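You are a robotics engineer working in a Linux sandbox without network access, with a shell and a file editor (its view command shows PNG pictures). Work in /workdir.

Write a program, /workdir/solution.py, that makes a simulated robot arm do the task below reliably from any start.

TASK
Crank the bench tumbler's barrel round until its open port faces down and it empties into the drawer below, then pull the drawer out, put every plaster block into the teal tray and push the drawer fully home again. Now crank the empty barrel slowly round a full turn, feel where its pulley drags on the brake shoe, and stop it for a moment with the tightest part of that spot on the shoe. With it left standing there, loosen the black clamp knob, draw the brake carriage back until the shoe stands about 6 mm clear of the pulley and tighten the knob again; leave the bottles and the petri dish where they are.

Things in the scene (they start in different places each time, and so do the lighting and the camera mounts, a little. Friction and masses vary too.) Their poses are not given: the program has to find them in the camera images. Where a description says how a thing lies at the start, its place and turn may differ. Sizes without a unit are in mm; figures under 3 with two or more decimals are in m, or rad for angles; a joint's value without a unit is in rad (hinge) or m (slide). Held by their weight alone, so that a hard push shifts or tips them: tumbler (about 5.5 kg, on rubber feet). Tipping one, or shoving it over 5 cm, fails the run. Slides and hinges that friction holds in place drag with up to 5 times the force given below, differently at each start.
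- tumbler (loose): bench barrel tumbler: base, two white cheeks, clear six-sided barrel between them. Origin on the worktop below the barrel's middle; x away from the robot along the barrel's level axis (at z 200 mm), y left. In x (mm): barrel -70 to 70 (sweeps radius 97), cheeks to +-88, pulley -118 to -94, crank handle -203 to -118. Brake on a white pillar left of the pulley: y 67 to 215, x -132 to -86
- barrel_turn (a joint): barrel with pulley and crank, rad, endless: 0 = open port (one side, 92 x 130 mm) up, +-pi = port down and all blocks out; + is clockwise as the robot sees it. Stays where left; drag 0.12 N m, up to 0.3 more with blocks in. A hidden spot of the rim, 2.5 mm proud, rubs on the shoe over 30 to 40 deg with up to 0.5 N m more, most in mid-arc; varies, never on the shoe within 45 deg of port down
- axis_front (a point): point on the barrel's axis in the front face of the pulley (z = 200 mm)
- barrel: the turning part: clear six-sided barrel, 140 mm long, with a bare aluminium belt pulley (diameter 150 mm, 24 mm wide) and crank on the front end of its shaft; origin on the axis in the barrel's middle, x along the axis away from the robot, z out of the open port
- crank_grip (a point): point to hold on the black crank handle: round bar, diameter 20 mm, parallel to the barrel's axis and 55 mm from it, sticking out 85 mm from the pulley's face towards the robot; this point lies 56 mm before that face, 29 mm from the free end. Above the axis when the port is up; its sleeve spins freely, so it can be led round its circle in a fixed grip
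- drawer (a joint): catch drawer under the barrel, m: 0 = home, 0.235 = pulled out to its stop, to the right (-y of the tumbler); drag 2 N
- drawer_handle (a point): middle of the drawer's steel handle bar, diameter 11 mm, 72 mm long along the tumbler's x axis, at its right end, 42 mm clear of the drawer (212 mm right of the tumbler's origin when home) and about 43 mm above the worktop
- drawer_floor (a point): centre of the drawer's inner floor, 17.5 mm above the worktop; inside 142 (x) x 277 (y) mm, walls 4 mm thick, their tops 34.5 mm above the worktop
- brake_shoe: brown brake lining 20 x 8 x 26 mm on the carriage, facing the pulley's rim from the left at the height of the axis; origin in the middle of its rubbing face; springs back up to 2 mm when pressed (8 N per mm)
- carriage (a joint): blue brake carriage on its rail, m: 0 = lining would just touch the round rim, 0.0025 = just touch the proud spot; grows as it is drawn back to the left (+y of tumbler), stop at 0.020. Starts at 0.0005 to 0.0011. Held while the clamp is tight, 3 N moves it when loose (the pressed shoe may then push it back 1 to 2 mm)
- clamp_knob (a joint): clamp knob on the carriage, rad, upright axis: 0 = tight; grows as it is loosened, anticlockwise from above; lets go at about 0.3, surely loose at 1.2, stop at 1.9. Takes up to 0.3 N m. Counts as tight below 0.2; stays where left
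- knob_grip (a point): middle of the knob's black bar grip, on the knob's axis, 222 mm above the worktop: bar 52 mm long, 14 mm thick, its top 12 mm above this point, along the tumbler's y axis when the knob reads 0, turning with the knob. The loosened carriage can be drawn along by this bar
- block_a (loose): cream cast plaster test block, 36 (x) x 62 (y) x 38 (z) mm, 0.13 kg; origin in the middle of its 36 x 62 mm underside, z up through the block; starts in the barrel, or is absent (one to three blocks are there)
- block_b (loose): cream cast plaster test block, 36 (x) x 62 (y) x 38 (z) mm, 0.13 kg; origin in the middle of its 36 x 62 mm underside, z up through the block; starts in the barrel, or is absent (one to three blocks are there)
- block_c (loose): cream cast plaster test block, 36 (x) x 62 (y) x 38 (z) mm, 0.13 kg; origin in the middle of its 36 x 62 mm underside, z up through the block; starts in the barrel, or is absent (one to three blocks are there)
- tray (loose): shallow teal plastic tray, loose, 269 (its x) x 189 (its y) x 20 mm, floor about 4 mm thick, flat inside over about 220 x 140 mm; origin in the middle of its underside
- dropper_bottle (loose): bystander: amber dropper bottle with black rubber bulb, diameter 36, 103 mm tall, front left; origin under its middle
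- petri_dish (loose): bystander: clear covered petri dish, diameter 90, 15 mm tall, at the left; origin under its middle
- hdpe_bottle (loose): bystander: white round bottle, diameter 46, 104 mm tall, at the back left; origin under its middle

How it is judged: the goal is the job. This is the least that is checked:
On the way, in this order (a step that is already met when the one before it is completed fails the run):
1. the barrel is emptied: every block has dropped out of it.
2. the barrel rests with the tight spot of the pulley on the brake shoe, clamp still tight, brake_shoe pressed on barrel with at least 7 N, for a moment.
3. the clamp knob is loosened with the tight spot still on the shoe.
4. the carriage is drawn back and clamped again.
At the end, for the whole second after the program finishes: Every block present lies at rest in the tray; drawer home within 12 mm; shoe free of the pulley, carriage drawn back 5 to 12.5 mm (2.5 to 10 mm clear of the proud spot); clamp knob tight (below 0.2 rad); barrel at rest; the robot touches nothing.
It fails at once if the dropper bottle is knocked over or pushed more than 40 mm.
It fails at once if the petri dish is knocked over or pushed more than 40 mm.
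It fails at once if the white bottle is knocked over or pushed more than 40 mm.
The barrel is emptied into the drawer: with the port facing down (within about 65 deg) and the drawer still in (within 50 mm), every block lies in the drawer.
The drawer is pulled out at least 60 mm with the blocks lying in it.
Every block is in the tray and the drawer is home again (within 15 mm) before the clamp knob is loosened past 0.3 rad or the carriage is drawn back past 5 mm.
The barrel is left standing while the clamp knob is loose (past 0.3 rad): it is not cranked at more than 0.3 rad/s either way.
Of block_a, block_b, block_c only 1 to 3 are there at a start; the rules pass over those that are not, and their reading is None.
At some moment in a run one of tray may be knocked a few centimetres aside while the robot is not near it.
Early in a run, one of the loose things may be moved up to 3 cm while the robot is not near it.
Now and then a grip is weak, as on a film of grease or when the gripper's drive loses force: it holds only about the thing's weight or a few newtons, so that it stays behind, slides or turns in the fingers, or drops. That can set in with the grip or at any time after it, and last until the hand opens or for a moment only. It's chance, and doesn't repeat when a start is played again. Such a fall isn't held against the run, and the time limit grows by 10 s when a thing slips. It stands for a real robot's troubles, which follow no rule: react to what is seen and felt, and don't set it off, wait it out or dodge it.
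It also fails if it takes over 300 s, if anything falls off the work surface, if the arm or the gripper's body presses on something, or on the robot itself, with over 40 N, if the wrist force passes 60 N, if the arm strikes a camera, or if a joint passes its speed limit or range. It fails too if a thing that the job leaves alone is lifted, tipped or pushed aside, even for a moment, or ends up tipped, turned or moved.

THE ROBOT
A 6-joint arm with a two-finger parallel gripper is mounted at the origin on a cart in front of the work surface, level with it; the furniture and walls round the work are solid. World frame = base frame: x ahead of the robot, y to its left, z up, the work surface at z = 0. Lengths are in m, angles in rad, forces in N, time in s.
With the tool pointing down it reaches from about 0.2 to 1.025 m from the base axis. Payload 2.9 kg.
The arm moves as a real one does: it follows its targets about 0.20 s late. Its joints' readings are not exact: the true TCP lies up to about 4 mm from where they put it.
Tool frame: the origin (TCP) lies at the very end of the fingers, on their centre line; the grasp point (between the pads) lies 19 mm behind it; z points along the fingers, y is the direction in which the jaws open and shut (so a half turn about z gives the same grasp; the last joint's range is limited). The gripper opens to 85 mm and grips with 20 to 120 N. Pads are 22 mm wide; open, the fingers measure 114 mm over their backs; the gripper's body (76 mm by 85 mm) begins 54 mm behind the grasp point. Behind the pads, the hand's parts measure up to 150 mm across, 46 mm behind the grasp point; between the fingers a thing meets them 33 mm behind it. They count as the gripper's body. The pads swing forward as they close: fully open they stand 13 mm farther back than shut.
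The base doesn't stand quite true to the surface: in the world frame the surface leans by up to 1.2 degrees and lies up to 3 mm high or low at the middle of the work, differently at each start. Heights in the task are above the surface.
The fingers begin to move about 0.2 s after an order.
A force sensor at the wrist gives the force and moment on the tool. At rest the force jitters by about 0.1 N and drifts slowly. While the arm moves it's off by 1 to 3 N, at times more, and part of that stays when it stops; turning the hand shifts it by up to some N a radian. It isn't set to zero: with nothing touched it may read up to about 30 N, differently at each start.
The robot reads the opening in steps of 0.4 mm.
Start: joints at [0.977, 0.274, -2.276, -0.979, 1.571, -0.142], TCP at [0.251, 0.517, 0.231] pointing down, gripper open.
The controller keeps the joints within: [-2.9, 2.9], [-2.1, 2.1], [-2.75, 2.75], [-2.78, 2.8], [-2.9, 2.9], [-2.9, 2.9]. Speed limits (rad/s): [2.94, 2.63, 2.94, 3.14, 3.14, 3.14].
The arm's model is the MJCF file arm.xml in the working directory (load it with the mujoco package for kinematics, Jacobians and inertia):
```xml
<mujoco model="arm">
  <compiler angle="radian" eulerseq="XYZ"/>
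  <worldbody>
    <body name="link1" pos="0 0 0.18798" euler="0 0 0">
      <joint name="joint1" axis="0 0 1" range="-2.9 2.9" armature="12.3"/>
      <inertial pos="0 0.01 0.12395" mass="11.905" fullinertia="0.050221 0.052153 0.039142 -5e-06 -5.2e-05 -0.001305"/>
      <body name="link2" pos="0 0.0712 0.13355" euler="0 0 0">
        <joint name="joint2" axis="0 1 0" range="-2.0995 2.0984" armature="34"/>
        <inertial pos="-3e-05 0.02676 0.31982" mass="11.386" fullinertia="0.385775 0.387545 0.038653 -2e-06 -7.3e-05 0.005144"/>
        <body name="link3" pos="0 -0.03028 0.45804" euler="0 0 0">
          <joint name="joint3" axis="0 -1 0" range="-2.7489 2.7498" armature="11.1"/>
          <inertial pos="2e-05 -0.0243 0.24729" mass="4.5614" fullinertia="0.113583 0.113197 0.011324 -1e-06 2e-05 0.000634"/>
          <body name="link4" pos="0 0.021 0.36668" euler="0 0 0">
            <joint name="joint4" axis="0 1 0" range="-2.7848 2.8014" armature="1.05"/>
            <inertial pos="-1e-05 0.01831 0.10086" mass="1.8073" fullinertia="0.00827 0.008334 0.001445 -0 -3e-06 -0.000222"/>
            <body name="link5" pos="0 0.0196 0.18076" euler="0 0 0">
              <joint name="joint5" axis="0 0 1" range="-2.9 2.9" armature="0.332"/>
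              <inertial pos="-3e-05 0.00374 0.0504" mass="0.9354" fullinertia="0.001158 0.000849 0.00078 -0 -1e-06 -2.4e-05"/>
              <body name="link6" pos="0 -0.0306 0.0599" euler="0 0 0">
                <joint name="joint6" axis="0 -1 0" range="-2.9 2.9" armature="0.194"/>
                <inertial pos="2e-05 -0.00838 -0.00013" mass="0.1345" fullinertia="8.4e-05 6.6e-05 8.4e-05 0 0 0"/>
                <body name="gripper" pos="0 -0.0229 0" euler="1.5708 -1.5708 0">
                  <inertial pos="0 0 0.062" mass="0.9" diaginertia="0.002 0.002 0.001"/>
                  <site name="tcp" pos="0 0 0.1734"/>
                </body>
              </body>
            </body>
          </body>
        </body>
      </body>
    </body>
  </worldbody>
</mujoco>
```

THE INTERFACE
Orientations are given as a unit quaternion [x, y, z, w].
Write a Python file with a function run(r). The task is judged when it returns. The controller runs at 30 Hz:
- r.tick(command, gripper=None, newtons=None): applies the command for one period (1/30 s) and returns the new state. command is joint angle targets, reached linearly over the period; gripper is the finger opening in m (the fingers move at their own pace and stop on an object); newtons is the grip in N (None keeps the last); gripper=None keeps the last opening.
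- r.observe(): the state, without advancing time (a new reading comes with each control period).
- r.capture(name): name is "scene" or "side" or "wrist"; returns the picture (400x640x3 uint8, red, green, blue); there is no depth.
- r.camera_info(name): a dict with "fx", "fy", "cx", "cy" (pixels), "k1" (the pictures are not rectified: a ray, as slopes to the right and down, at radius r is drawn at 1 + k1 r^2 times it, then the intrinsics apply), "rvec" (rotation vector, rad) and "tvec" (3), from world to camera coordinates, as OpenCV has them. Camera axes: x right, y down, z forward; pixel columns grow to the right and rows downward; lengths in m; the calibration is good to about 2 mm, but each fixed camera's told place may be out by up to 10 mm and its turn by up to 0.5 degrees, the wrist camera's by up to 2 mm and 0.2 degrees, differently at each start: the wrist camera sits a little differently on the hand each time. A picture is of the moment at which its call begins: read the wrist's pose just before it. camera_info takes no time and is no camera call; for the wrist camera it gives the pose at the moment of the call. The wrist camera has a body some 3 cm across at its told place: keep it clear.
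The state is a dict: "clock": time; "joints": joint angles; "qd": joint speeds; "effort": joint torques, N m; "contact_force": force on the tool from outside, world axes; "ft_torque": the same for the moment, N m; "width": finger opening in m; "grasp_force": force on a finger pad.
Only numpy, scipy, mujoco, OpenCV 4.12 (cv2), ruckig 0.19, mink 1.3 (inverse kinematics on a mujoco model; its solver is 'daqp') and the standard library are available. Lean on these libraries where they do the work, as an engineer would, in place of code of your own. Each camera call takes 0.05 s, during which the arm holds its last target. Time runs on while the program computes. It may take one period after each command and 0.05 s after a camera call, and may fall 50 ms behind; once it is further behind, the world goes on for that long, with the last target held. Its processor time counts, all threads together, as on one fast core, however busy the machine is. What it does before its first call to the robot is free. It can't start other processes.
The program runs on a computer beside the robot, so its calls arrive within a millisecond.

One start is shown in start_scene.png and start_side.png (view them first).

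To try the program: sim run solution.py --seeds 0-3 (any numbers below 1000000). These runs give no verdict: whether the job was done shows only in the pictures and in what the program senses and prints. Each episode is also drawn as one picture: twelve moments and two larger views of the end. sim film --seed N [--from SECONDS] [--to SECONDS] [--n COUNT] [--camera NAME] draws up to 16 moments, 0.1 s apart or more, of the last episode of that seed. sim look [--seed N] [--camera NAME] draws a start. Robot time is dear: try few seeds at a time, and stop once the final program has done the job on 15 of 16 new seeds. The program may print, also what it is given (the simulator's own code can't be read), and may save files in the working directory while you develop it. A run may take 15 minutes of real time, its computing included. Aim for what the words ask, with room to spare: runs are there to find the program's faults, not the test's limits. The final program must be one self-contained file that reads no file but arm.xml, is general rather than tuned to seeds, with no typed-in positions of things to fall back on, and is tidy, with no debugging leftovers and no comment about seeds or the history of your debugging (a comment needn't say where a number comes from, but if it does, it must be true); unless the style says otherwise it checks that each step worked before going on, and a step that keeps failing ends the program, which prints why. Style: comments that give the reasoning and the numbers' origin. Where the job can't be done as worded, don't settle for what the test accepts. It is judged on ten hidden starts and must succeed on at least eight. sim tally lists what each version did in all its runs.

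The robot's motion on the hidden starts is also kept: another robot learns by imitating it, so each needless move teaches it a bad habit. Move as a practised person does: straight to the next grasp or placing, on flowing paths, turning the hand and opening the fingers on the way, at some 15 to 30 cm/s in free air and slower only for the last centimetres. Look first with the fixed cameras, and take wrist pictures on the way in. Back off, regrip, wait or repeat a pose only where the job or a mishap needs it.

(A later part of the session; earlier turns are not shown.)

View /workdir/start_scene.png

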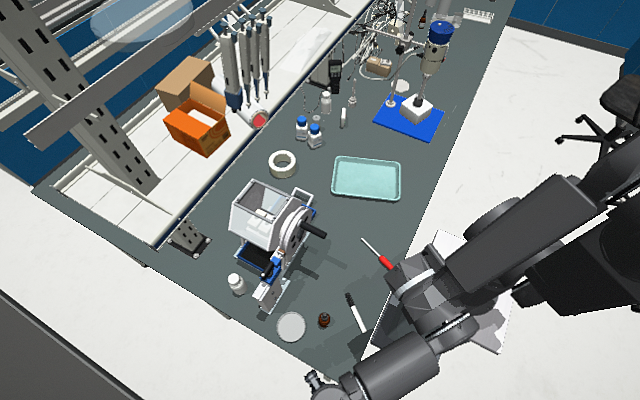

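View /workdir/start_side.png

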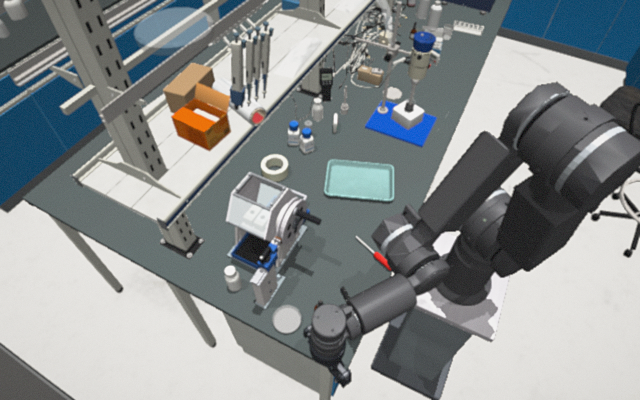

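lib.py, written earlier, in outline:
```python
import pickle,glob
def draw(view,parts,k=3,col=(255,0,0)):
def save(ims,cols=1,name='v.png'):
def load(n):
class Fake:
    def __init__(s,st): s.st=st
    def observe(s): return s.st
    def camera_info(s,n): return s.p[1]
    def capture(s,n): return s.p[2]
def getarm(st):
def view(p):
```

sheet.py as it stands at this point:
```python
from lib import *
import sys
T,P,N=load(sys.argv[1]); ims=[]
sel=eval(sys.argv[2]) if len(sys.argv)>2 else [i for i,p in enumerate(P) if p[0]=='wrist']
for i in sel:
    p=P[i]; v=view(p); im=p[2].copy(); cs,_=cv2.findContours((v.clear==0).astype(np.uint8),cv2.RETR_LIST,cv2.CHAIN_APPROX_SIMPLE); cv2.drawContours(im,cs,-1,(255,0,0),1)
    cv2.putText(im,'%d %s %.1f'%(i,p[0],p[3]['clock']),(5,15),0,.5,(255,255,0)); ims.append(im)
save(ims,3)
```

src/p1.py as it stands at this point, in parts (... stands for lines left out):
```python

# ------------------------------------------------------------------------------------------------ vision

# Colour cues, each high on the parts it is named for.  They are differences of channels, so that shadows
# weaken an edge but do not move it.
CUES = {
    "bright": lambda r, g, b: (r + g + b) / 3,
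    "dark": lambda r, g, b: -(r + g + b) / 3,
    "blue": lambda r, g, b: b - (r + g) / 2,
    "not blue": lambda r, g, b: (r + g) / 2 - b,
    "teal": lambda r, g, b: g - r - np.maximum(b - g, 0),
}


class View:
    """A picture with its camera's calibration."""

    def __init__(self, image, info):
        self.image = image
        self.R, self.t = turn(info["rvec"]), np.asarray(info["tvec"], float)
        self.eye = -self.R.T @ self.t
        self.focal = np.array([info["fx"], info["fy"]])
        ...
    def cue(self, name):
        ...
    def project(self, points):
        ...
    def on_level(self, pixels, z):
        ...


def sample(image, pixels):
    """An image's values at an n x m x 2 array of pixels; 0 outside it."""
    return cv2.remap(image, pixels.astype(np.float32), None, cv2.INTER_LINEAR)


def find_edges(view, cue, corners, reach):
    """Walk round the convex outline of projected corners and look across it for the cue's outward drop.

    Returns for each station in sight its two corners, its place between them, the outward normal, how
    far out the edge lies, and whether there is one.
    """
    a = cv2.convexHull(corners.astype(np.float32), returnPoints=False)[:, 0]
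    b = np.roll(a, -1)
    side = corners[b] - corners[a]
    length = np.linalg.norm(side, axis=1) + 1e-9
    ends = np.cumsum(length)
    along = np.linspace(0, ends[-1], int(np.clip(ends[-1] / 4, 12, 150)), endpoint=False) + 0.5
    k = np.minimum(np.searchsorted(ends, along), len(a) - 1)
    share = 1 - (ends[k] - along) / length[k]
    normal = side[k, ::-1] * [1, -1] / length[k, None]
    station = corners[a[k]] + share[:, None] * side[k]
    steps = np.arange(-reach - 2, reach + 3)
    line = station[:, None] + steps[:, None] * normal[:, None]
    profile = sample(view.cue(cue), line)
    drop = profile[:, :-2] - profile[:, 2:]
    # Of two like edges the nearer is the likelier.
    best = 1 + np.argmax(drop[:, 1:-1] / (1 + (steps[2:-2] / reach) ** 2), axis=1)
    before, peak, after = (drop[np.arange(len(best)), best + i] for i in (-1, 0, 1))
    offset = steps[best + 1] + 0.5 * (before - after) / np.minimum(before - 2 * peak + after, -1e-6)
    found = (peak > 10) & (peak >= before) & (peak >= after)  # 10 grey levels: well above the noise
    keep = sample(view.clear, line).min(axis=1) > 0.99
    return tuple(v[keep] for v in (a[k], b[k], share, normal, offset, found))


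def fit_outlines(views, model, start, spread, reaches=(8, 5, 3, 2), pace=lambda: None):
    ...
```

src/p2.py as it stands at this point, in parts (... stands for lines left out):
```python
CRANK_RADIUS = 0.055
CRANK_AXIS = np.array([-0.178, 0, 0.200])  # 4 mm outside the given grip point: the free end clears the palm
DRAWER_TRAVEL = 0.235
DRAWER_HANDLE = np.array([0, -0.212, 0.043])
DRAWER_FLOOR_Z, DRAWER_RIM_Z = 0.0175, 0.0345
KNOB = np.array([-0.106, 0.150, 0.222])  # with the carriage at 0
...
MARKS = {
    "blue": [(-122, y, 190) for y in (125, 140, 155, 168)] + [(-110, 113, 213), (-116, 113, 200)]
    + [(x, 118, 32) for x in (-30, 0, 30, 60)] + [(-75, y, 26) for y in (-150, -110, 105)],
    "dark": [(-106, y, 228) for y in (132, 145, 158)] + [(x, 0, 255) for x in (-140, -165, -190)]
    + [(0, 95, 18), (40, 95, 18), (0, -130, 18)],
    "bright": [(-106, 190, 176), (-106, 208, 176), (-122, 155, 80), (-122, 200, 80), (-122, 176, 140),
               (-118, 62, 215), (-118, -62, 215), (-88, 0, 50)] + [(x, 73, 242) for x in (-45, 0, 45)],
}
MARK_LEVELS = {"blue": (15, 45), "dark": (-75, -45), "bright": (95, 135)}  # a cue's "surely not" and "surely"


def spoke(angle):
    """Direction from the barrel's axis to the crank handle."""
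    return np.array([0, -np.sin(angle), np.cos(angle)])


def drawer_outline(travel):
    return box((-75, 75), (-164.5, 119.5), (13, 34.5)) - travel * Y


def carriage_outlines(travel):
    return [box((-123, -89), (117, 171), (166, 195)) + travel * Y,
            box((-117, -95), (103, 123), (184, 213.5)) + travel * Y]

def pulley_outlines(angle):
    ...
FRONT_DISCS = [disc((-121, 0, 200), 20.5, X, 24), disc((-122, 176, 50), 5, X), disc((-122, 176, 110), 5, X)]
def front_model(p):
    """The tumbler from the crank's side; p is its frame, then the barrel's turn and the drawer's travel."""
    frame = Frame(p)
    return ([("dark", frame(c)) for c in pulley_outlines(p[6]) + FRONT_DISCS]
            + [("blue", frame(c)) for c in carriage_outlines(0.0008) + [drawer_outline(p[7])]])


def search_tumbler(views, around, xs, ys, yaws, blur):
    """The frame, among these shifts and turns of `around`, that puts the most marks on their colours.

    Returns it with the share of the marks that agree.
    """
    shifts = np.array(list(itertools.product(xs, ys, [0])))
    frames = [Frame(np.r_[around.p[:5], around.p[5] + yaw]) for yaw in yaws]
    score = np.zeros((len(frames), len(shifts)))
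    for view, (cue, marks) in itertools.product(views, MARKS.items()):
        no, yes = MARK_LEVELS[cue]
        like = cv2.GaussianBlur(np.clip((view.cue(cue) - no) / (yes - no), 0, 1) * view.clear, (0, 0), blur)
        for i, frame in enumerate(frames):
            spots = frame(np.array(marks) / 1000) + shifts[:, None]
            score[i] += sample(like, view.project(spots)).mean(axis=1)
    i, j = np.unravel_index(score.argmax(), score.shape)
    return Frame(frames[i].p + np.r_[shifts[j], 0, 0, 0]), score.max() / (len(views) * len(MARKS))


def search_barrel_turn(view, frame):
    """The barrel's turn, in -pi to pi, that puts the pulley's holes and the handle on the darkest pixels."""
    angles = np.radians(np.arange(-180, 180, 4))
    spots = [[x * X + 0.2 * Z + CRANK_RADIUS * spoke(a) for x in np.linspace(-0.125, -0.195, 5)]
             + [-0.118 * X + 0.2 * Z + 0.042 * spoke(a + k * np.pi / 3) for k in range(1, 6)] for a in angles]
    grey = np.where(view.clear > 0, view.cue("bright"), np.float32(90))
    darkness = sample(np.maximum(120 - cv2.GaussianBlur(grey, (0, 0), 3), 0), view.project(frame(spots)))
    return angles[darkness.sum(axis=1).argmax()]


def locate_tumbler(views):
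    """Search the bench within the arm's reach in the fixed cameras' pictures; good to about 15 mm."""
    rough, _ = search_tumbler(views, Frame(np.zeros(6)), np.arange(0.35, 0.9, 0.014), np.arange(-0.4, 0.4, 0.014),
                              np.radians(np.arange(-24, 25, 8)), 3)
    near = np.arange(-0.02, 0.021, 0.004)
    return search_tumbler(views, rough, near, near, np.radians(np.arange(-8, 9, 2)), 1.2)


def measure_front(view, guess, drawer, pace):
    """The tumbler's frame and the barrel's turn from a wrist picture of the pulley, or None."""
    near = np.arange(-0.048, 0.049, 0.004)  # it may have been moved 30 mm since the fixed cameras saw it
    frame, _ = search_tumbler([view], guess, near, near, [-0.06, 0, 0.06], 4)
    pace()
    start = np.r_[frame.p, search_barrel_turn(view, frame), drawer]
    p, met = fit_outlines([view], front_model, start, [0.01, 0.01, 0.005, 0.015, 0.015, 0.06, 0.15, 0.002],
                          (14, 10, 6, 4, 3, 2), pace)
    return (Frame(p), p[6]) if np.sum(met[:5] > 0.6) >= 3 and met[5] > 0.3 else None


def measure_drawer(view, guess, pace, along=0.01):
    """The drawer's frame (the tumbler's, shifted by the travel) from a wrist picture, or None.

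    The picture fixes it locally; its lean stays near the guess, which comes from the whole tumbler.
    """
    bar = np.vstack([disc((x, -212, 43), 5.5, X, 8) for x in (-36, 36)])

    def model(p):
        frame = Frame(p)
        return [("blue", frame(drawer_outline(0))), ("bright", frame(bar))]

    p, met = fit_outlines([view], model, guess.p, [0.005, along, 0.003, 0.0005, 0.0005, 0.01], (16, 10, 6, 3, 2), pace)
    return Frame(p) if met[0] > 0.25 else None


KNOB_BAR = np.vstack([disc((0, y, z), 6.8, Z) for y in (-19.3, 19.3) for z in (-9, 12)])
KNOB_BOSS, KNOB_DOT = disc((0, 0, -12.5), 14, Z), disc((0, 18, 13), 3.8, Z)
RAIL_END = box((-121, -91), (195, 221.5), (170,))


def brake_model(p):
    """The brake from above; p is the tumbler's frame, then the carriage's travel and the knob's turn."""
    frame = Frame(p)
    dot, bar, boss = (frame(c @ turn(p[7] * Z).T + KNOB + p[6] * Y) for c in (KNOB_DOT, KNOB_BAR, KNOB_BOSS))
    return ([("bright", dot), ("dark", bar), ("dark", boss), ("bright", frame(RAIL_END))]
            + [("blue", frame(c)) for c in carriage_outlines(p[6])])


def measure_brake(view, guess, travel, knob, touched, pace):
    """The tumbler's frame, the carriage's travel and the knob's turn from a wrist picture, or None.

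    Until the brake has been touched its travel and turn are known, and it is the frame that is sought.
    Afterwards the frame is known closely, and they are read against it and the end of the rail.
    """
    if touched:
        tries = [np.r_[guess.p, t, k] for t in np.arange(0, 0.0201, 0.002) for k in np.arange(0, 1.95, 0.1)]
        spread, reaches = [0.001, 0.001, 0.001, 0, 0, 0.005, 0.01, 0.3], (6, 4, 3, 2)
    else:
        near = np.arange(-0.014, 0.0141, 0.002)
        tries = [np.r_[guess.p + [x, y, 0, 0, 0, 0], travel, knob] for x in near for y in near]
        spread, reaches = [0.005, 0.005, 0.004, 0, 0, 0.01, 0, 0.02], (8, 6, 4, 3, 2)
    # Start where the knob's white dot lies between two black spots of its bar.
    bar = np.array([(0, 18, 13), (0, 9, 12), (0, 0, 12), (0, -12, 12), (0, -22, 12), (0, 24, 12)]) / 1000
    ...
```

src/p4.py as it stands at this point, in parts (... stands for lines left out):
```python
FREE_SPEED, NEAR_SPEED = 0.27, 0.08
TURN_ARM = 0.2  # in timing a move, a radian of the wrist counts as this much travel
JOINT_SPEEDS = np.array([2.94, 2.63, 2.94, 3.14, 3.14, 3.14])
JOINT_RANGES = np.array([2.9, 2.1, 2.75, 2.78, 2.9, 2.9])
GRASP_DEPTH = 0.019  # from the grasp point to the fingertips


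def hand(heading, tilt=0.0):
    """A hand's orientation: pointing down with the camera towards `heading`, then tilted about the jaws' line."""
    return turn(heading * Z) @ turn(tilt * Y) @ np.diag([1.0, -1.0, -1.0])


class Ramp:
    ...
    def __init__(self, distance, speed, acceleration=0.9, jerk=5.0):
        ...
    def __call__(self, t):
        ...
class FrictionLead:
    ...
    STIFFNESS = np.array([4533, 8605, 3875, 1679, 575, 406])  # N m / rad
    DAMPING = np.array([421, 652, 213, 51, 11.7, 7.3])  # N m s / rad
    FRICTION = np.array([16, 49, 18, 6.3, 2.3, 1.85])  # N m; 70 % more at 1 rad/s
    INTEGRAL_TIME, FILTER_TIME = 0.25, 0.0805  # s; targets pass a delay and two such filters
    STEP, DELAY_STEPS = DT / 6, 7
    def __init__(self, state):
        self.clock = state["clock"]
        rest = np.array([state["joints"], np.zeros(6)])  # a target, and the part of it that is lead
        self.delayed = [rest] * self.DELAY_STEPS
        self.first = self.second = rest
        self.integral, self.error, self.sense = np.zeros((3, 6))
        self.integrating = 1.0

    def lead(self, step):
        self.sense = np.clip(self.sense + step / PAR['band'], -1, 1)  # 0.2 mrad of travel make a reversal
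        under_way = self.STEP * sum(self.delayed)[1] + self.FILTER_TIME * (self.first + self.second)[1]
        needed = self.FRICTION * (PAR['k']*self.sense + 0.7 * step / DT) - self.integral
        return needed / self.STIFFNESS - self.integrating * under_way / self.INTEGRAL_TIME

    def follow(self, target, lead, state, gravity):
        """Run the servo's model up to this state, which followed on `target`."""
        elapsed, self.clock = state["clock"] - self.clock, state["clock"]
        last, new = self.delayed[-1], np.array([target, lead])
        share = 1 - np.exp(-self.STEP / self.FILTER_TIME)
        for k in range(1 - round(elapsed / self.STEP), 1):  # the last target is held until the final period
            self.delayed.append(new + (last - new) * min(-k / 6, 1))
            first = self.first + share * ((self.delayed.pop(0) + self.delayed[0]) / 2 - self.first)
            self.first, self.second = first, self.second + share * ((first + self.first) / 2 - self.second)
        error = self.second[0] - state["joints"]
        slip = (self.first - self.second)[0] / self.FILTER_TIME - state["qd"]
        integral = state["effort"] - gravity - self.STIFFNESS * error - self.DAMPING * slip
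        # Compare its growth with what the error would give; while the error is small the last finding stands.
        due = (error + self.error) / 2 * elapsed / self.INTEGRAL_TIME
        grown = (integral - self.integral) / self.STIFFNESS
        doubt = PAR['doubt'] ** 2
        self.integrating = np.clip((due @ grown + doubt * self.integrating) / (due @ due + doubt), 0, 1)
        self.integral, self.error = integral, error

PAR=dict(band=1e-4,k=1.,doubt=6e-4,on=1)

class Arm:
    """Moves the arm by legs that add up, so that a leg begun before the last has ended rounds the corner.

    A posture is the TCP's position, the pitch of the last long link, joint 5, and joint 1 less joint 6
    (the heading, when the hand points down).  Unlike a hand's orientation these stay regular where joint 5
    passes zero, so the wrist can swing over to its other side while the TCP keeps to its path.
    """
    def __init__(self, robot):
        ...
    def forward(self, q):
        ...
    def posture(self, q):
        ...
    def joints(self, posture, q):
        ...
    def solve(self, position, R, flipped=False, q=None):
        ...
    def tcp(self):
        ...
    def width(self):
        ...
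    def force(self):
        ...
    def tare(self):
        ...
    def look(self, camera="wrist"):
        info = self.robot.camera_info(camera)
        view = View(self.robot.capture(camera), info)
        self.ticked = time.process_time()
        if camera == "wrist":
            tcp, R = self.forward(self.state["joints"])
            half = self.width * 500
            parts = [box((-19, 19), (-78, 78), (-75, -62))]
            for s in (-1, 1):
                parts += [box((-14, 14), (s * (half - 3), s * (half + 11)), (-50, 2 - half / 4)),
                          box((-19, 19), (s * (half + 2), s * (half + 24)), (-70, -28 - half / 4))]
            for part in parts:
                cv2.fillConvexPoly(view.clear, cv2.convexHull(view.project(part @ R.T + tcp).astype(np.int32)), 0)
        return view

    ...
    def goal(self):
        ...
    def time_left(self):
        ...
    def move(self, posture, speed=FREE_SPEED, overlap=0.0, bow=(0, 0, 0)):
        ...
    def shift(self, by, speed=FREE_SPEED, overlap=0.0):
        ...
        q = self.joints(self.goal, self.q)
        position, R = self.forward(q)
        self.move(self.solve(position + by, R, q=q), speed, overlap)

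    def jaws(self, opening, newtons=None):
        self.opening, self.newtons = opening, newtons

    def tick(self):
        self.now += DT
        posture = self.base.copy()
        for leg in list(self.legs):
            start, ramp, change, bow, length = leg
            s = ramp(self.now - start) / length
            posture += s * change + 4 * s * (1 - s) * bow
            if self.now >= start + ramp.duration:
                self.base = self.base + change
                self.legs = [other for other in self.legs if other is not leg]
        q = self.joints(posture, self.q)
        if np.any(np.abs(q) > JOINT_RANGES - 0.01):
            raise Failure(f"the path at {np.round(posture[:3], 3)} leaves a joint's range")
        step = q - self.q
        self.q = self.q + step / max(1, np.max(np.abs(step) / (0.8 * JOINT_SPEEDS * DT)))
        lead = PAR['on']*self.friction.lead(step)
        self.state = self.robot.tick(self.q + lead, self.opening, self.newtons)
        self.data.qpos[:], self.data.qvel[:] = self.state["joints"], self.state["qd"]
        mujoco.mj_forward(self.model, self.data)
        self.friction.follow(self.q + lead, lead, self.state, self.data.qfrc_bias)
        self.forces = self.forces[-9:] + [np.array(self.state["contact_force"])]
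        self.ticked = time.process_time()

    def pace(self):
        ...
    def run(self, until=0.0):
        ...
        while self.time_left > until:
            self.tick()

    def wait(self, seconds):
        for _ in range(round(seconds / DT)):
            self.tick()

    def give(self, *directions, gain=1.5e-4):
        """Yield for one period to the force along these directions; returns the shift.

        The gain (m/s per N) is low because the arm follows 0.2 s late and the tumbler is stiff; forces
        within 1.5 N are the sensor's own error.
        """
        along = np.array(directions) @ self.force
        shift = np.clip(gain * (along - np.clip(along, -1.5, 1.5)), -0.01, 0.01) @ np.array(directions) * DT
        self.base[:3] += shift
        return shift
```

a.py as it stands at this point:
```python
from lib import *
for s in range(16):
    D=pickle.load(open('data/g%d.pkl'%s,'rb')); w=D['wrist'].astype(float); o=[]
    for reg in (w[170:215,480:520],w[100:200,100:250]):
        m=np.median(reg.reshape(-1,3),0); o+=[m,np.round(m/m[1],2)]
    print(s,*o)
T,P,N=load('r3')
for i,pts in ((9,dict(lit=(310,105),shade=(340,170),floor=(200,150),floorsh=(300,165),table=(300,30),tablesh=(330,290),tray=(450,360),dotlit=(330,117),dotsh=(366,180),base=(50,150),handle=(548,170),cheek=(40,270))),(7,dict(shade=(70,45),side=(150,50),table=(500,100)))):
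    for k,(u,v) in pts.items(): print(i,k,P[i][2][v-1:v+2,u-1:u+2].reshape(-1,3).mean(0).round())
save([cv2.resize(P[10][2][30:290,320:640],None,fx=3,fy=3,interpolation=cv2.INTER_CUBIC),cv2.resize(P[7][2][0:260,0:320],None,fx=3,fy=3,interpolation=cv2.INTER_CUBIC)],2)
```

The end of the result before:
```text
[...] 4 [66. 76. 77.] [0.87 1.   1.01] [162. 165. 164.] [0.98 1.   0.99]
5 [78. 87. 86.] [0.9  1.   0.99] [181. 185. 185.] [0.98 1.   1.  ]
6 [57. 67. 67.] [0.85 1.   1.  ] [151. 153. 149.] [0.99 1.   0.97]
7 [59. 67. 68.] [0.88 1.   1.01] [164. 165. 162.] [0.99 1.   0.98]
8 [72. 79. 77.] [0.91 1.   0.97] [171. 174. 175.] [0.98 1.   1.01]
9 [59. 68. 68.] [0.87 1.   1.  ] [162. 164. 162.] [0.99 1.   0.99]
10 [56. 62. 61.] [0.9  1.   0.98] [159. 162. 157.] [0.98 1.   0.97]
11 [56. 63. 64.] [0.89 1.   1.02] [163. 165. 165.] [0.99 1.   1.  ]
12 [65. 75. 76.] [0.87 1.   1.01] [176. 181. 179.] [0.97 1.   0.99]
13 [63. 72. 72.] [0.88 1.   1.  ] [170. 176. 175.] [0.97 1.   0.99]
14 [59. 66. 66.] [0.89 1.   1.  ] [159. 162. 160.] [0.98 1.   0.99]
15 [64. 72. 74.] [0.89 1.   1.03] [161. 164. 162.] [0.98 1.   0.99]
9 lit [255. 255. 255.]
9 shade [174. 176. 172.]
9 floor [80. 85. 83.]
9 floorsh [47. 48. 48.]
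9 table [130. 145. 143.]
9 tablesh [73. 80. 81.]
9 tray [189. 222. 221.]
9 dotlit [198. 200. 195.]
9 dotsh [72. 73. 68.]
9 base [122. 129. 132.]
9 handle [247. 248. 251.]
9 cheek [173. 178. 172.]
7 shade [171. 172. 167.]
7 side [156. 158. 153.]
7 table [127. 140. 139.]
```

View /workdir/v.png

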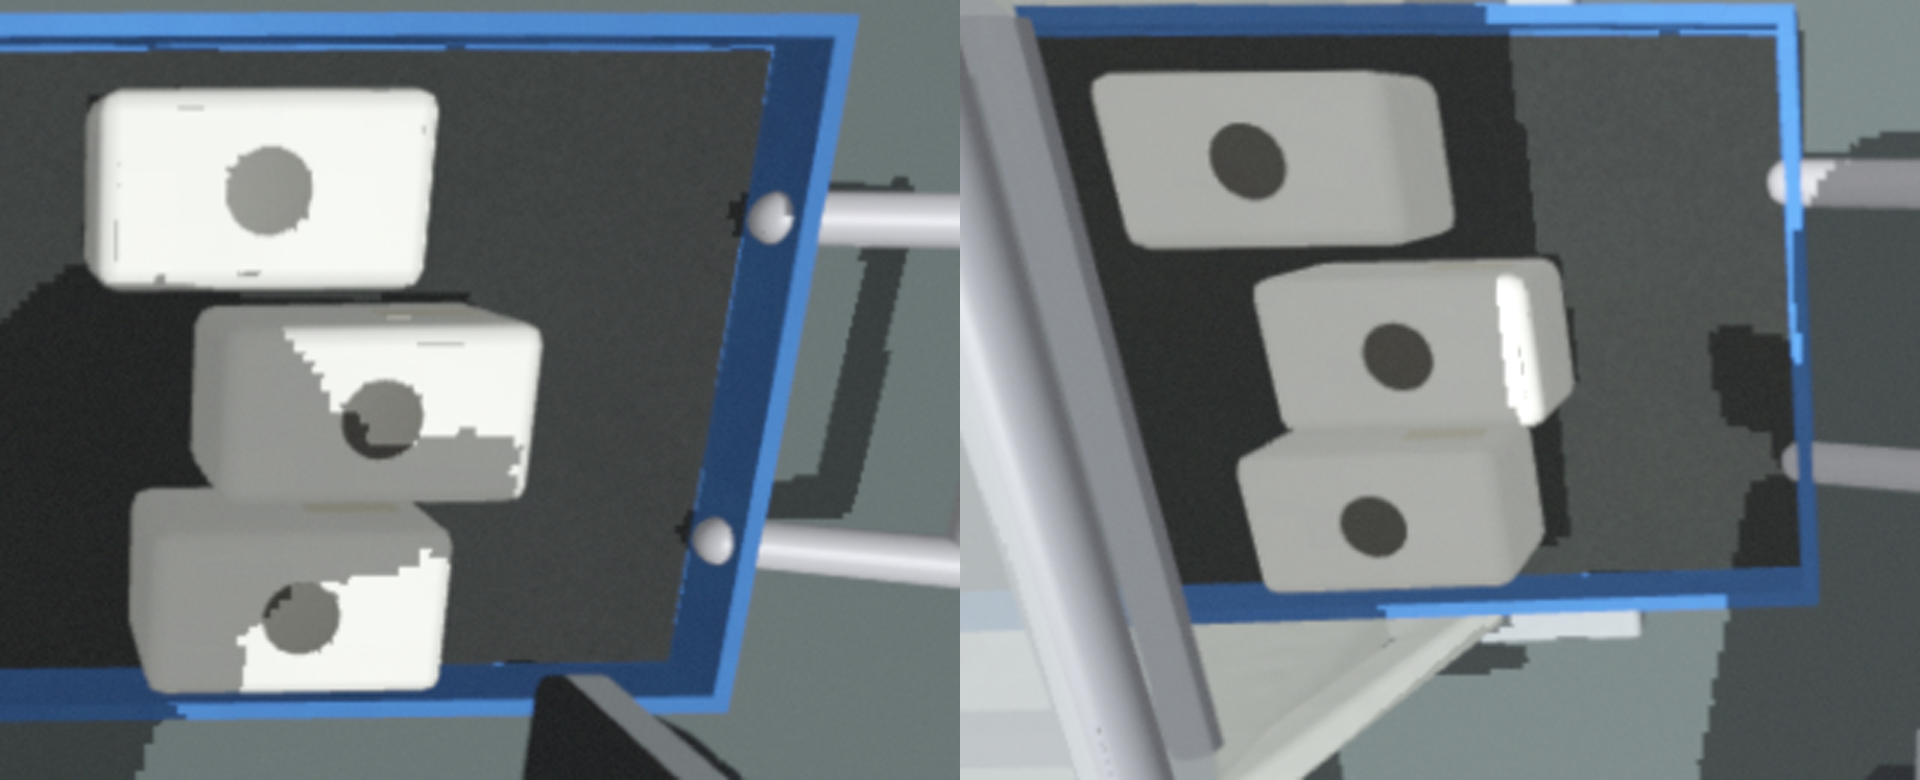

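```bash
cd /workdir; python3 - <<'E'
s=open('src/p1.py').read()
s=s.replace('''# Colour cues, each high on the parts it is named for.  They are differences of channels, so that shadows
# weaken an edge but do not move it.
''','''def plaster(r, g, b):
    """Bright and not cool in colour, scaled so that 100 parts a shaded block from the bench and the drawer's floor.

    Those fill most of a picture and so set its median.  The cue is capped to hide the shadows on a block.
    """
    cue = r - 3 * np.maximum(g - r, 0) - 2 * np.maximum(b - r, 0)
    return np.clip(cue * 60 / max(np.percentile(cue[:260:4, ::4], 60), 35), 60, 140).astype(np.float32)


# Colour cues, each high on the parts it is named for.
''')
s=s.replace('''    "not blue": lambda r, g, b: (r + g) / 2 - b,
''','').replace('''np.maximum(b - g, 0),
}''','''np.maximum(b - g, 0),
    "not teal": lambda r, g, b: r - g + np.maximum(b - g, 0),
    "plaster": plaster,
}
# The levels at which a cue says "surely not" and "surely".
CUE_LEVELS = {"blue": (15, 45), "dark": (-75, -45), "bright": (95, 135), "teal": (17, 27), "not teal": (-27, -17)}''')
s=s.replace('''def find_edges(''','''def search(views, marks, around, xs, ys, yaws, blur):
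    """The frame, among these shifts and turns of `around`, that puts the most marks on their colours.

    marks maps cues to spots in the frame, in mm.  Returns the frame and the share of the marks that agree.
    """
    shifts = np.array(list(itertools.product(xs, ys, [0])))
    frames = [Frame(np.r_[around.p[:5], around.p[5] + yaw]) for yaw in yaws]
    score = np.zeros((len(frames), len(shifts)))
    for view, (cue, spots) in itertools.product(views, marks.items()):
        no, yes = CUE_LEVELS[cue]
        like = cv2.GaussianBlur(np.clip((view.cue(cue) - no) / (yes - no), 0, 1), (0, 0), blur)
        vote = (like - 0.5) * view.clear  # what is out of sight speaks neither for nor against
        for i, frame in enumerate(frames):
            score[i] += sample(vote, view.project(frame(np.array(spots) / 1000) + shifts[:, None])).mean(axis=1)
    i, j = np.unravel_index(score.argmax(), score.shape)
    return Frame(frames[i].p + np.r_[shifts[j], 0, 0, 0]), 0.5 + score.max() / (len(views) * len(marks))


def find_edges(''')
open('src/p1.py','w').write(s)

s=open('src/p2.py').read()
a=s.index('MARK_LEVELS ='); b=s.index('def spoke'); s=s[:a]+'\n\n'+s[b:]
a=s.index('def search_tumbler'); b=s.index('def search_barrel_turn'); s=s[:a]+s[b:]
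s=s.replace('MARKS = {','TUMBLER_MARKS = {')
a=s.index('def locate_tumbler'); b=s.index('KNOB_BAR =')
s=s[:a]+'''def locate_tumbler(views):
    """Search the bench within the arm's reach in the fixed cameras' pictures; good to about 15 mm."""
    rough, _ = search(views, TUMBLER_MARKS, Frame(np.zeros(6)), np.arange(0.35, 0.9, 0.014),
                      np.arange(-0.4, 0.4, 0.014), np.radians(np.arange(-24, 25, 8)), 3)
    near = np.arange(-0.02, 0.021, 0.004)
    frame, share = search(views, TUMBLER_MARKS, rough, near, near, np.radians(np.arange(-8, 9, 2)), 1.2)
    if share < 0.4:
        raise Failure("the fixed cameras do not show the tumbler")
    return frame


def measure_front(view, guess, angle, pace):
    """The tumbler's frame and the barrel's turn from a wrist picture of the pulley, or None.

    Given an angle, that and the guess are taken to be close; without one, both are searched for first.
    """
    spread = [0.01, 0.01, 0.005, 0.015, 0.015, 0.06, 0.15]
    if angle is None:
        near = np.arange(-0.048, 0.049, 0.004)  # it may have been moved 30 mm since the fixed cameras saw it
        guess, _ = search([view], TUMBLER_MARKS, guess, near, near, [-0.06, 0, 0.06], 4)
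        pace()
        angle = search_barrel_turn(view, guess)
    p, met = fit_outlines([view], front_model, np.r_[guess.p, angle], spread, (14, 10, 6, 4, 3, 2), pace)
    holes, handle, drawer = met[:5], met[5], met[-1]
    return (Frame(p), p[6]) if handle > 0.3 and (np.sum(holes > 0.6) >= 3 or drawer > 0.3) else None


DRAWER_MARKS = {
    "blue": [(x, y, 34) for x in (-65, -50, -15, 15, 50, 65) for y in (-162.5, 117.5)],
    "dark": [(x, y, 18) for x in (-50, 0, 50) for y in (-145, 100)],
}
HANDLE_BAR = np.vstack([disc((x, -212, 43), 5.5, X, 8) for x in (-36, 36)])


def measure_drawer(view, home, travel, pace):
    """The drawer's frame (the tumbler's, shifted by the travel) from a wrist picture, or None.

    It is sought round the expected travel first, then all along its slide.  Its lean is the tumbler's,
    which the picture of the drawer's end alone shows less well.
    """
    def model(p):
        frame = Frame(p)
        return [("blue", frame(drawer_outline(0))), ("bright", frame(HANDLE_BAR))]

    for travels in ([travel], np.arange(0, DRAWER_TRAVEL + 0.004, 0.003)):
        frames = [Frame(np.r_[home(-t * Y), home.p[3:]]) for t in travels]
        ends = np.array([frame(np.array(DRAWER_MARKS["blue"]) / 1000) for frame in frames])
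        blue = sample(cv2.GaussianBlur(view.cue("blue"), (0, 0), 2) * view.clear, view.project(ends))
        start = frames[blue.sum(axis=1).argmax()].p
        p, met = fit_outlines([view], model, start, [0.005, 0.01, 0.003, 0, 0, 0.01], (14, 9, 5, 3, 2), pace)
        end = Frame(p)(np.array(DRAWER_MARKS["blue"][::2]) / 1000)
        if met[0] > 0.25 and np.median(sample(view.cue("blue"), view.project(end[None]))) > 20:
            return Frame(p)
    return None


'''+s[b:]
s=s.replace('''DRAWER_MARKS = {
    "blue": [(x, y, 34) for x in (-65, -50, -15, 15, 50, 65) for y in (-162.5, 117.5)],
    "dark": [(x, y, 18) for x in (-50, 0, 50) for y in (-145, 100)],
}
''','''DRAWER_END = np.array([(x, -162.5, 34) for x in (-60, -50, -15, 0, 15, 50, 60)]) / 1000  # on its right wall
''').replace('frame(np.array(DRAWER_MARKS["blue"]) / 1000)','frame(DRAWER_END)').replace('''        end = Frame(p)(np.array(DRAWER_MARKS["blue"][::2]) / 1000)
''','''        end = Frame(p)(DRAWER_END)
''')
s=s.replace('''def drawer_outline(travel):
    return box((-75, 75), (-164.5, 119.5), (13, 34.5)) - travel * Y
''','''DRAWER_OUTLINE = box((-75, 75), (-164.5, 119.5), (13, 34.5))
''').replace('drawer_outline(0)','DRAWER_OUTLINE').replace('[drawer_outline(p[7])]','[DRAWER_OUTLINE]').replace("p is its frame, then the barrel's turn and the drawer's travel","p is its frame, then the barrel's turn")
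open('src/p2.py','w').write(s)

s=open('src/p4.py').read()
s=s.replace("step / PAR['band']","step / 1e-4").replace("PAR['k']*self.sense","self.sense").replace("PAR['doubt'] ** 2","6e-4 ** 2").replace("PAR['on']*","").replace("\nPAR=dict(band=1e-4,k=1.,doubt=6e-4,on=1)\n","")
a=s.index("            parts = [box((-19, 19), (-78"); b=s.index("            for part in parts:")
s=s[:a]+'''            back = pad_setback(self.width) * 1000
            parts = [box((-30, 38), (-45, 45), (-100, -66))]  # the hand as the picture shows it, with some margin
            for s in (-1, 1):
                parts += [box((-13, 13), (s * (half - 2), s * (half + 9)), (-back - 40, 1 - back)),
                          box((-18, 18), (s * (half + 3), s * (half + 20)), (-back - 42, -back - 30)),
                          np.vstack([box((-19, 19), (s * (half + 2), s * (half + 28)), (-back - 42,)),
                                     box((-19, 19), (s * 5, s * 55), (-85,))])]
'''+s[b:]
s=s.replace('''def hand(heading''','''def pad_setback(opening):
    """How far the fingertips stand behind the TCP: they swing on an arc, 13 mm back when fully open."""
    return 0.013 * (max(opening, 0) / 0.085) ** 2.3


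def hand(heading''')
s=s.replace('''    def tick(self):
        self.now += DT
        posture = self.base.copy()
        for leg in list(self.legs):
            start, ramp, change, bow, length = leg
            s = ramp(self.now - start) / length
            posture += s * change + 4 * s * (1 - s) * bow
            if self.now >= start + ramp.duration:
                self.base = self.base + change
                self.legs = [other for other in self.legs if other is not leg]
        q = self.joints(posture, self.q)
''','''    def tick(self, rate=1.0):
        self.now += rate * DT
        posture = self.base.copy()
        for leg in list(self.legs):
            start, ramp, change, bow, length = leg
            s = ramp(self.now - start) / length
            posture += s * change + 4 * s * (1 - s) * bow
            if self.now >= start + ramp.duration:
                self.base = self.base + change
                self.legs = [other for other in self.legs if other is not leg]
        q = self.joints(posture, self.q)
''')
s=s.replace('''    def give(self, *directions, gain=1.5e-4):''','''    def halt(self):
        """Slow to a stop on the path and drop the rest of it."""
        for rate in np.linspace(0.85, 0.1, 6):
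            self.tick(rate)
        self.base, self.legs = self.posture(self.q), []

    def run_guarded(self, limit):
        """Follow the queued legs to rest, unless the fingers meet something; returns whether they did not.

        The targets run 0.2 s ahead of the arm, so on contact they jump back to just behind where it is.
        """
        for _ in range(round((self.time_left + 0.2) / DT)):
            self.tick()
            tcp, R = self.forward(self.state["joints"])
            if -self.force @ R[:, 2] > limit:
                self.base, self.legs = self.posture(self.state["joints"]) - np.r_[0.002 * R[:, 2], 0, 0, 0], []
                self.wait(0.3)
                return False
        return True

    def give(self, *directions):''').replace("np.clip(gain * (along","np.clip(2.5e-4 * (along")
open('src/p4.py','w').write(s)
E
cat > src/p3.py <<'E'

# --------------------------------------------------------------------------------------- tray and blocks

TRAY_HALF = np.array([0.1345, 0.0945])
TRAY_FLAT = np.array([0.110, 0.070])
TRAY_FLOOR_Z, TRAY_RIM_Z = 0.004, 0.020
TRAY_RIM = np.vstack([disc((x, y, 19), 22, Z) for x in (-112.5, 112.5) for y in (-72.5, 72.5)])


def tray_ring(outside):
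    """Spots along the tray's four sides, so many mm outside its rim."""
    return ([(s * (134.5 + outside), y, 19) for s in (-1, 1) for y in (-60, -20, 20, 60)]
            + [(x, s * (94.5 + outside), 19) for s in (-1, 1) for x in (-100, -50, 0, 50, 100)])


TRAY_MARKS = {"teal": tray_ring(-9), "not teal": tray_ring(9)}


def measure_tray(views, guess, pace):
    """The tray's frame, within some 70 mm of the guess, or None.  It keeps the guess's height and lean."""
    start = guess
    for _ in range(2):
        p, met = fit_outlines(views, lambda p: [("teal", Frame(p)(TRAY_RIM))], start.p,
                              [0.01, 0.01, 0, 0, 0, 0.05], (10, 6, 4, 2), pace)
        if met[0] > 0.45:
            return Frame(p)
        near = np.arange(-0.07, 0.071, 0.007)
        start, _ = search(views, TRAY_MARKS, guess, near, near, np.radians(np.arange(-20, 21, 5)), 2)
        pace()
    return None


def locate_tray(views):
    """Search the bench within the arm's reach in the fixed cameras' pictures."""
    rough, _ = search(views, TRAY_MARKS, Frame(np.zeros(6)), np.arange(0.2, 0.9, 0.02), np.arange(-0.6, 0.5, 0.02),
                      np.radians(np.arange(0, 180, 15)), 2.5)
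    tray = measure_tray(views, rough, lambda: None)
    if tray is None:
        raise Failure("the fixed cameras do not show the tray")
    return tray


def box_distance(points, low, high):
    """Signed distance of points from an upright box."""
    out = np.maximum(np.array(low) - points, points - np.array(high))
    return np.linalg.norm(np.maximum(out, 0), axis=-1) + np.minimum(out.max(axis=-1), 0)


class Block:
    """A plaster block's centre and orientation."""

    HALF = np.array([0.018, 0.031, 0.019])
    CORNERS = box((-18, 18), (-31, 31), (-19, 19))
    SHAPE = np.vstack([CORNERS - 0.002 * np.sign(CORNERS) * (1 - axis) for axis in (X, Y, Z)])  # rounded edges
    DOT = disc((0, 0, 19), 7.7, Z)  # the dark mark on a 36 x 62 face

    def __init__(self, centre, R):
        self.centre, self.R = centre, R

    def __call__(self, points):
        return points @ self.R.T + self.centre

    def distance(self, points):
        return box_distance((points - self.centre) @ self.R, -self.HALF, self.HALF)

    def outlines(self):
        up = np.sign(self.R[2, 2])
        return [("plaster", self(self.SHAPE))] + [("dark", self(self.DOT * [1, 1, up]))] * int(abs(self.R[2, 2]) > 0.5)

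    def silhouette(self, view):
        mask = np.zeros(view.clear.shape, np.uint8)
        cv2.fillConvexPoly(mask, cv2.convexHull(view.project(self(self.SHAPE)).round().astype(np.int32)), 1)
        return (mask > 0) & (view.clear > 0)


def plaster_mask(view):
    """The pixels that could be a block's, its dark mark included."""
    if "mask" not in view.cues:
        mask = cv2.morphologyEx((view.cue("plaster") > 100).astype(np.uint8), cv2.MORPH_OPEN, np.ones((3, 3)))
        contours, family = cv2.findContours(mask, cv2.RETR_CCOMP, cv2.CHAIN_APPROX_SIMPLE)
        for i, contour in enumerate(contours):
            if family[0, i, 3] >= 0 and max(cv2.boundingRect(contour)[2:]) < 50:
                cv2.fillPoly(mask, [contour], 1)
        view.cues["mask"] = (mask > 0) & (view.clear > 0)
    return view.cues["mask"]


def fit_block(views, guess, flat, pace):
    """Fit a block to the pictures; returns it and a mark for the fit, 1 for a whole outline met and nothing spilt."""
    def block(p):
        return Block(p[:3], turn(p[3:]) @ guess.R)

    spread = [0.006, 0.006, 0, 0, 0, 0.2] if flat else [0.006, 0.006, 0.006, 0.2, 0.2, 0.2]
    p, met = fit_outlines(views, lambda p: block(p).outlines()[:len(guess.outlines())] + guess.outlines()[len(block(p).outlines()):],
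                          np.r_[guess.centre, 0, 0, 0], spread, (9, 5, 3, 2) if flat else (10, 8, 6, 4, 3, 2), pace)
    shapes = [block(p).silhouette(view) for view in views]
    spilt = sum(np.count_nonzero(shape & ~plaster_mask(view)) for shape, view in zip(shapes, views))
    return block(p), met[0] + 0.25 * met[1:].sum() - 3 * spilt / max(sum(map(np.count_nonzero, shapes)), 1)


def block_guesses(views, places, found, flat, pace):
    """The likeliest ways for one more block to lie over these places (spots on the ground, n x 3)."""
    faces = [np.eye(3), turn(np.pi / 2 * Y), turn(np.pi / 2 * X)]
    leans = [(0, 0, 0)] if flat else [(0, 0, 0)] + [s * a * axis for s in (-1, 1) for a in (0.35, 0.7) for axis in (X, Y)]
    yaws = np.radians(np.arange(0, 180, 12 if flat else 20))
    stencil = np.array([c for c in itertools.product((-1, 0, 1), repeat=3) if np.count_nonzero(c) > 1]) * (Block.HALF - 0.001)
    maps = []
    for view in views:
        mask = plaster_mask(view)
        outside = cv2.distanceTransform((~mask & (view.clear > 0)).astype(np.uint8), cv2.DIST_L2, 3)
        inside = cv2.distanceTransform((mask | (view.clear == 0)).astype(np.uint8), cv2.DIST_L2, 3)
        for block in found:
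            mask = mask & ~block.silhouette(view)
        # A corner gains by lying on the plaster's border, or on plaster not yet explained, and loses outside it.
        gain = np.exp(-((outside + inside) / 4) ** 2) * view.clear + 0.4 * mask - np.minimum(outside / 5, 3)
        maps.append((gain.astype(np.float32), mask.astype(np.float32)))
    guesses = []
    for face, lean in itertools.product(faces[::1 if flat else 2], leans):
        tipped = turn(lean) @ face
        for lift in [0] if flat else [0.037] if not np.any(lean) else [0]:
            centres = places + (np.abs(tipped[2]) @ Block.HALF + lift) * Z
            fresh = sum(sample(mask, view.project(centres[None]))[0] for view, (_, mask) in zip(views, maps)) > 0.5
            for block in found:
                fresh &= block.distance(centres) > 0.012
            centres = centres[fresh]
            if len(centres) == 0:
                continue
            for yaw in yaws:
                R = turn(yaw * Z) @ tipped
                spots = centres[:, None] + stencil @ R.T
                score = sum(sample(gain, view.project(spots)).sum(axis=1) for view, (gain, _) in zip(views, maps))
                guesses.append((score.max(), Block(centres[score.argmax()], R)))
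            pace()
    return [block for _, block in sorted(guesses, key=lambda guess: -guess[0])[:4 if flat else 8]]


def find_blocks(views, places, pace, most=3):
    """The blocks over these places, the best seen first.  They are tried lying flat, then leaning or stacked."""
    found = []
    while len(found) < most:
        best, best_mark = None, 0.15
        for flat in (True, False):
            for guess in block_guesses(views, places, found, flat, pace):
                block, mark = fit_block(views, guess, flat, pace)
                if mark > best_mark + (0 if flat else 0.1) and all(
                        other.distance(block(0.8 * Block.CORNERS)).min() > 0 and other.distance(block.centre) > 0.012
                        for other in found):
                    best, best_mark = block, mark
                if best_mark > 0.8:
                    break
            if best_mark > 0.55:
                break
        if best is None:
            break
        found.append(best)
    return found

E
cat > a.py <<'E'
from lib import *
T,P,N=load('r3'); F=Frame([0.6055,0.1653,-0.0004,-0.0002,-0.0194,0.0195]); no=lambda:None
V={i:view(P[i]) for i in range(len(P))}
for i,t in ((7,0),(9,.22),(9,0),(10,.22),(11,.1)):
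    D=measure_drawer(V[i],F,t,no); print(i,D and D.p)
D=measure_drawer(V[9],F,.22,no)
places=D(np.array(list(itertools.product(np.arange(-.06,.061,.004),np.arange(-.15,.105,.004),[.0175]))))
ims=[]
for vs in ((9,10),(9,11),(9,)):
    t=time.process_time(); B=find_blocks([V[i] for i in vs],places,no); print(time.process_time()-t,[(D.local(b.centre),np.round(fit_block([V[i] for i in vs],b,True,no)[1],2)) for b in B])
    ims.append(draw(V[vs[-1]],sum([b.outlines() for b in B],[]),1))
t=time.process_time(); tr=locate_tray([V[0],V[1]]); print(tr.p,time.process_time()-t)
for vs in ((5,6),(12,13),(11,),(7,)):
    o=measure_tray([V[i] for i in vs],tr,no); print(vs,o and o.p)
ims+=[draw(V[i],[('',tr(TRAY_RIM))],1) for i in (0,12,11)]
for i,a in ((2,None),(3,-.05),(14,None),(15,np.pi)):
    o=measure_front(V[i],F,a,no); print(i,o and (o[0].p,o[1]))
for s in range(16):
    G=pickle.load(open('data/g%d.pkl'%s,'rb')); W=[View(G[n],G[n+'_i']) for n in ('scene','side')]
    try: tr=locate_tray(W); print(s,locate_tumbler(W).p[[0,1,5]],tr.p[[0,1,5]])
    except Failure as e: print(s,e)
save(ims,3)
E
python3 a.py; cp v.png v2.png; python3 sheet.py r3 "[3,4,7,9,15,17]"
```

View /workdir/v2.png

View /workdir/v.png

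```text
Traceback (most recent call last):
  File "/workdir/a.py", line 1, in <module>
    from lib import *
  File "/workdir/lib.py", line 2, in <module>
    exec(''.join(open(f).read() for f in sorted(glob.glob('src/p*.py'))))
    ~~~~^^^^^^^^^^^^^^^^^^^^^^^^^^^^^^^^^^^^^^^^^^^^^^^^^^^^^^^^^^^^^^^^^
  File "<string>", line 415, in <module>
  File "<string>", line 420, in Block
NameError: name 'CORNERS' is not defined
Traceback (most recent call last):
  File "/workdir/sheet.py", line 1, in <module>
    from lib import *
  File "/workdir/lib.py", line 2, in <module>
    exec(''.join(open(f).read() for f in sorted(glob.glob('src/p*.py'))))
    ~~~~^^^^^^^^^^^^^^^^^^^^^^^^^^^^^^^^^^^^^^^^^^^^^^^^^^^^^^^^^^^^^^^^^
  File "<string>", line 415, in <module>
  File "<string>", line 420, in Block
NameError: name 'CORNERS' is not defined
```

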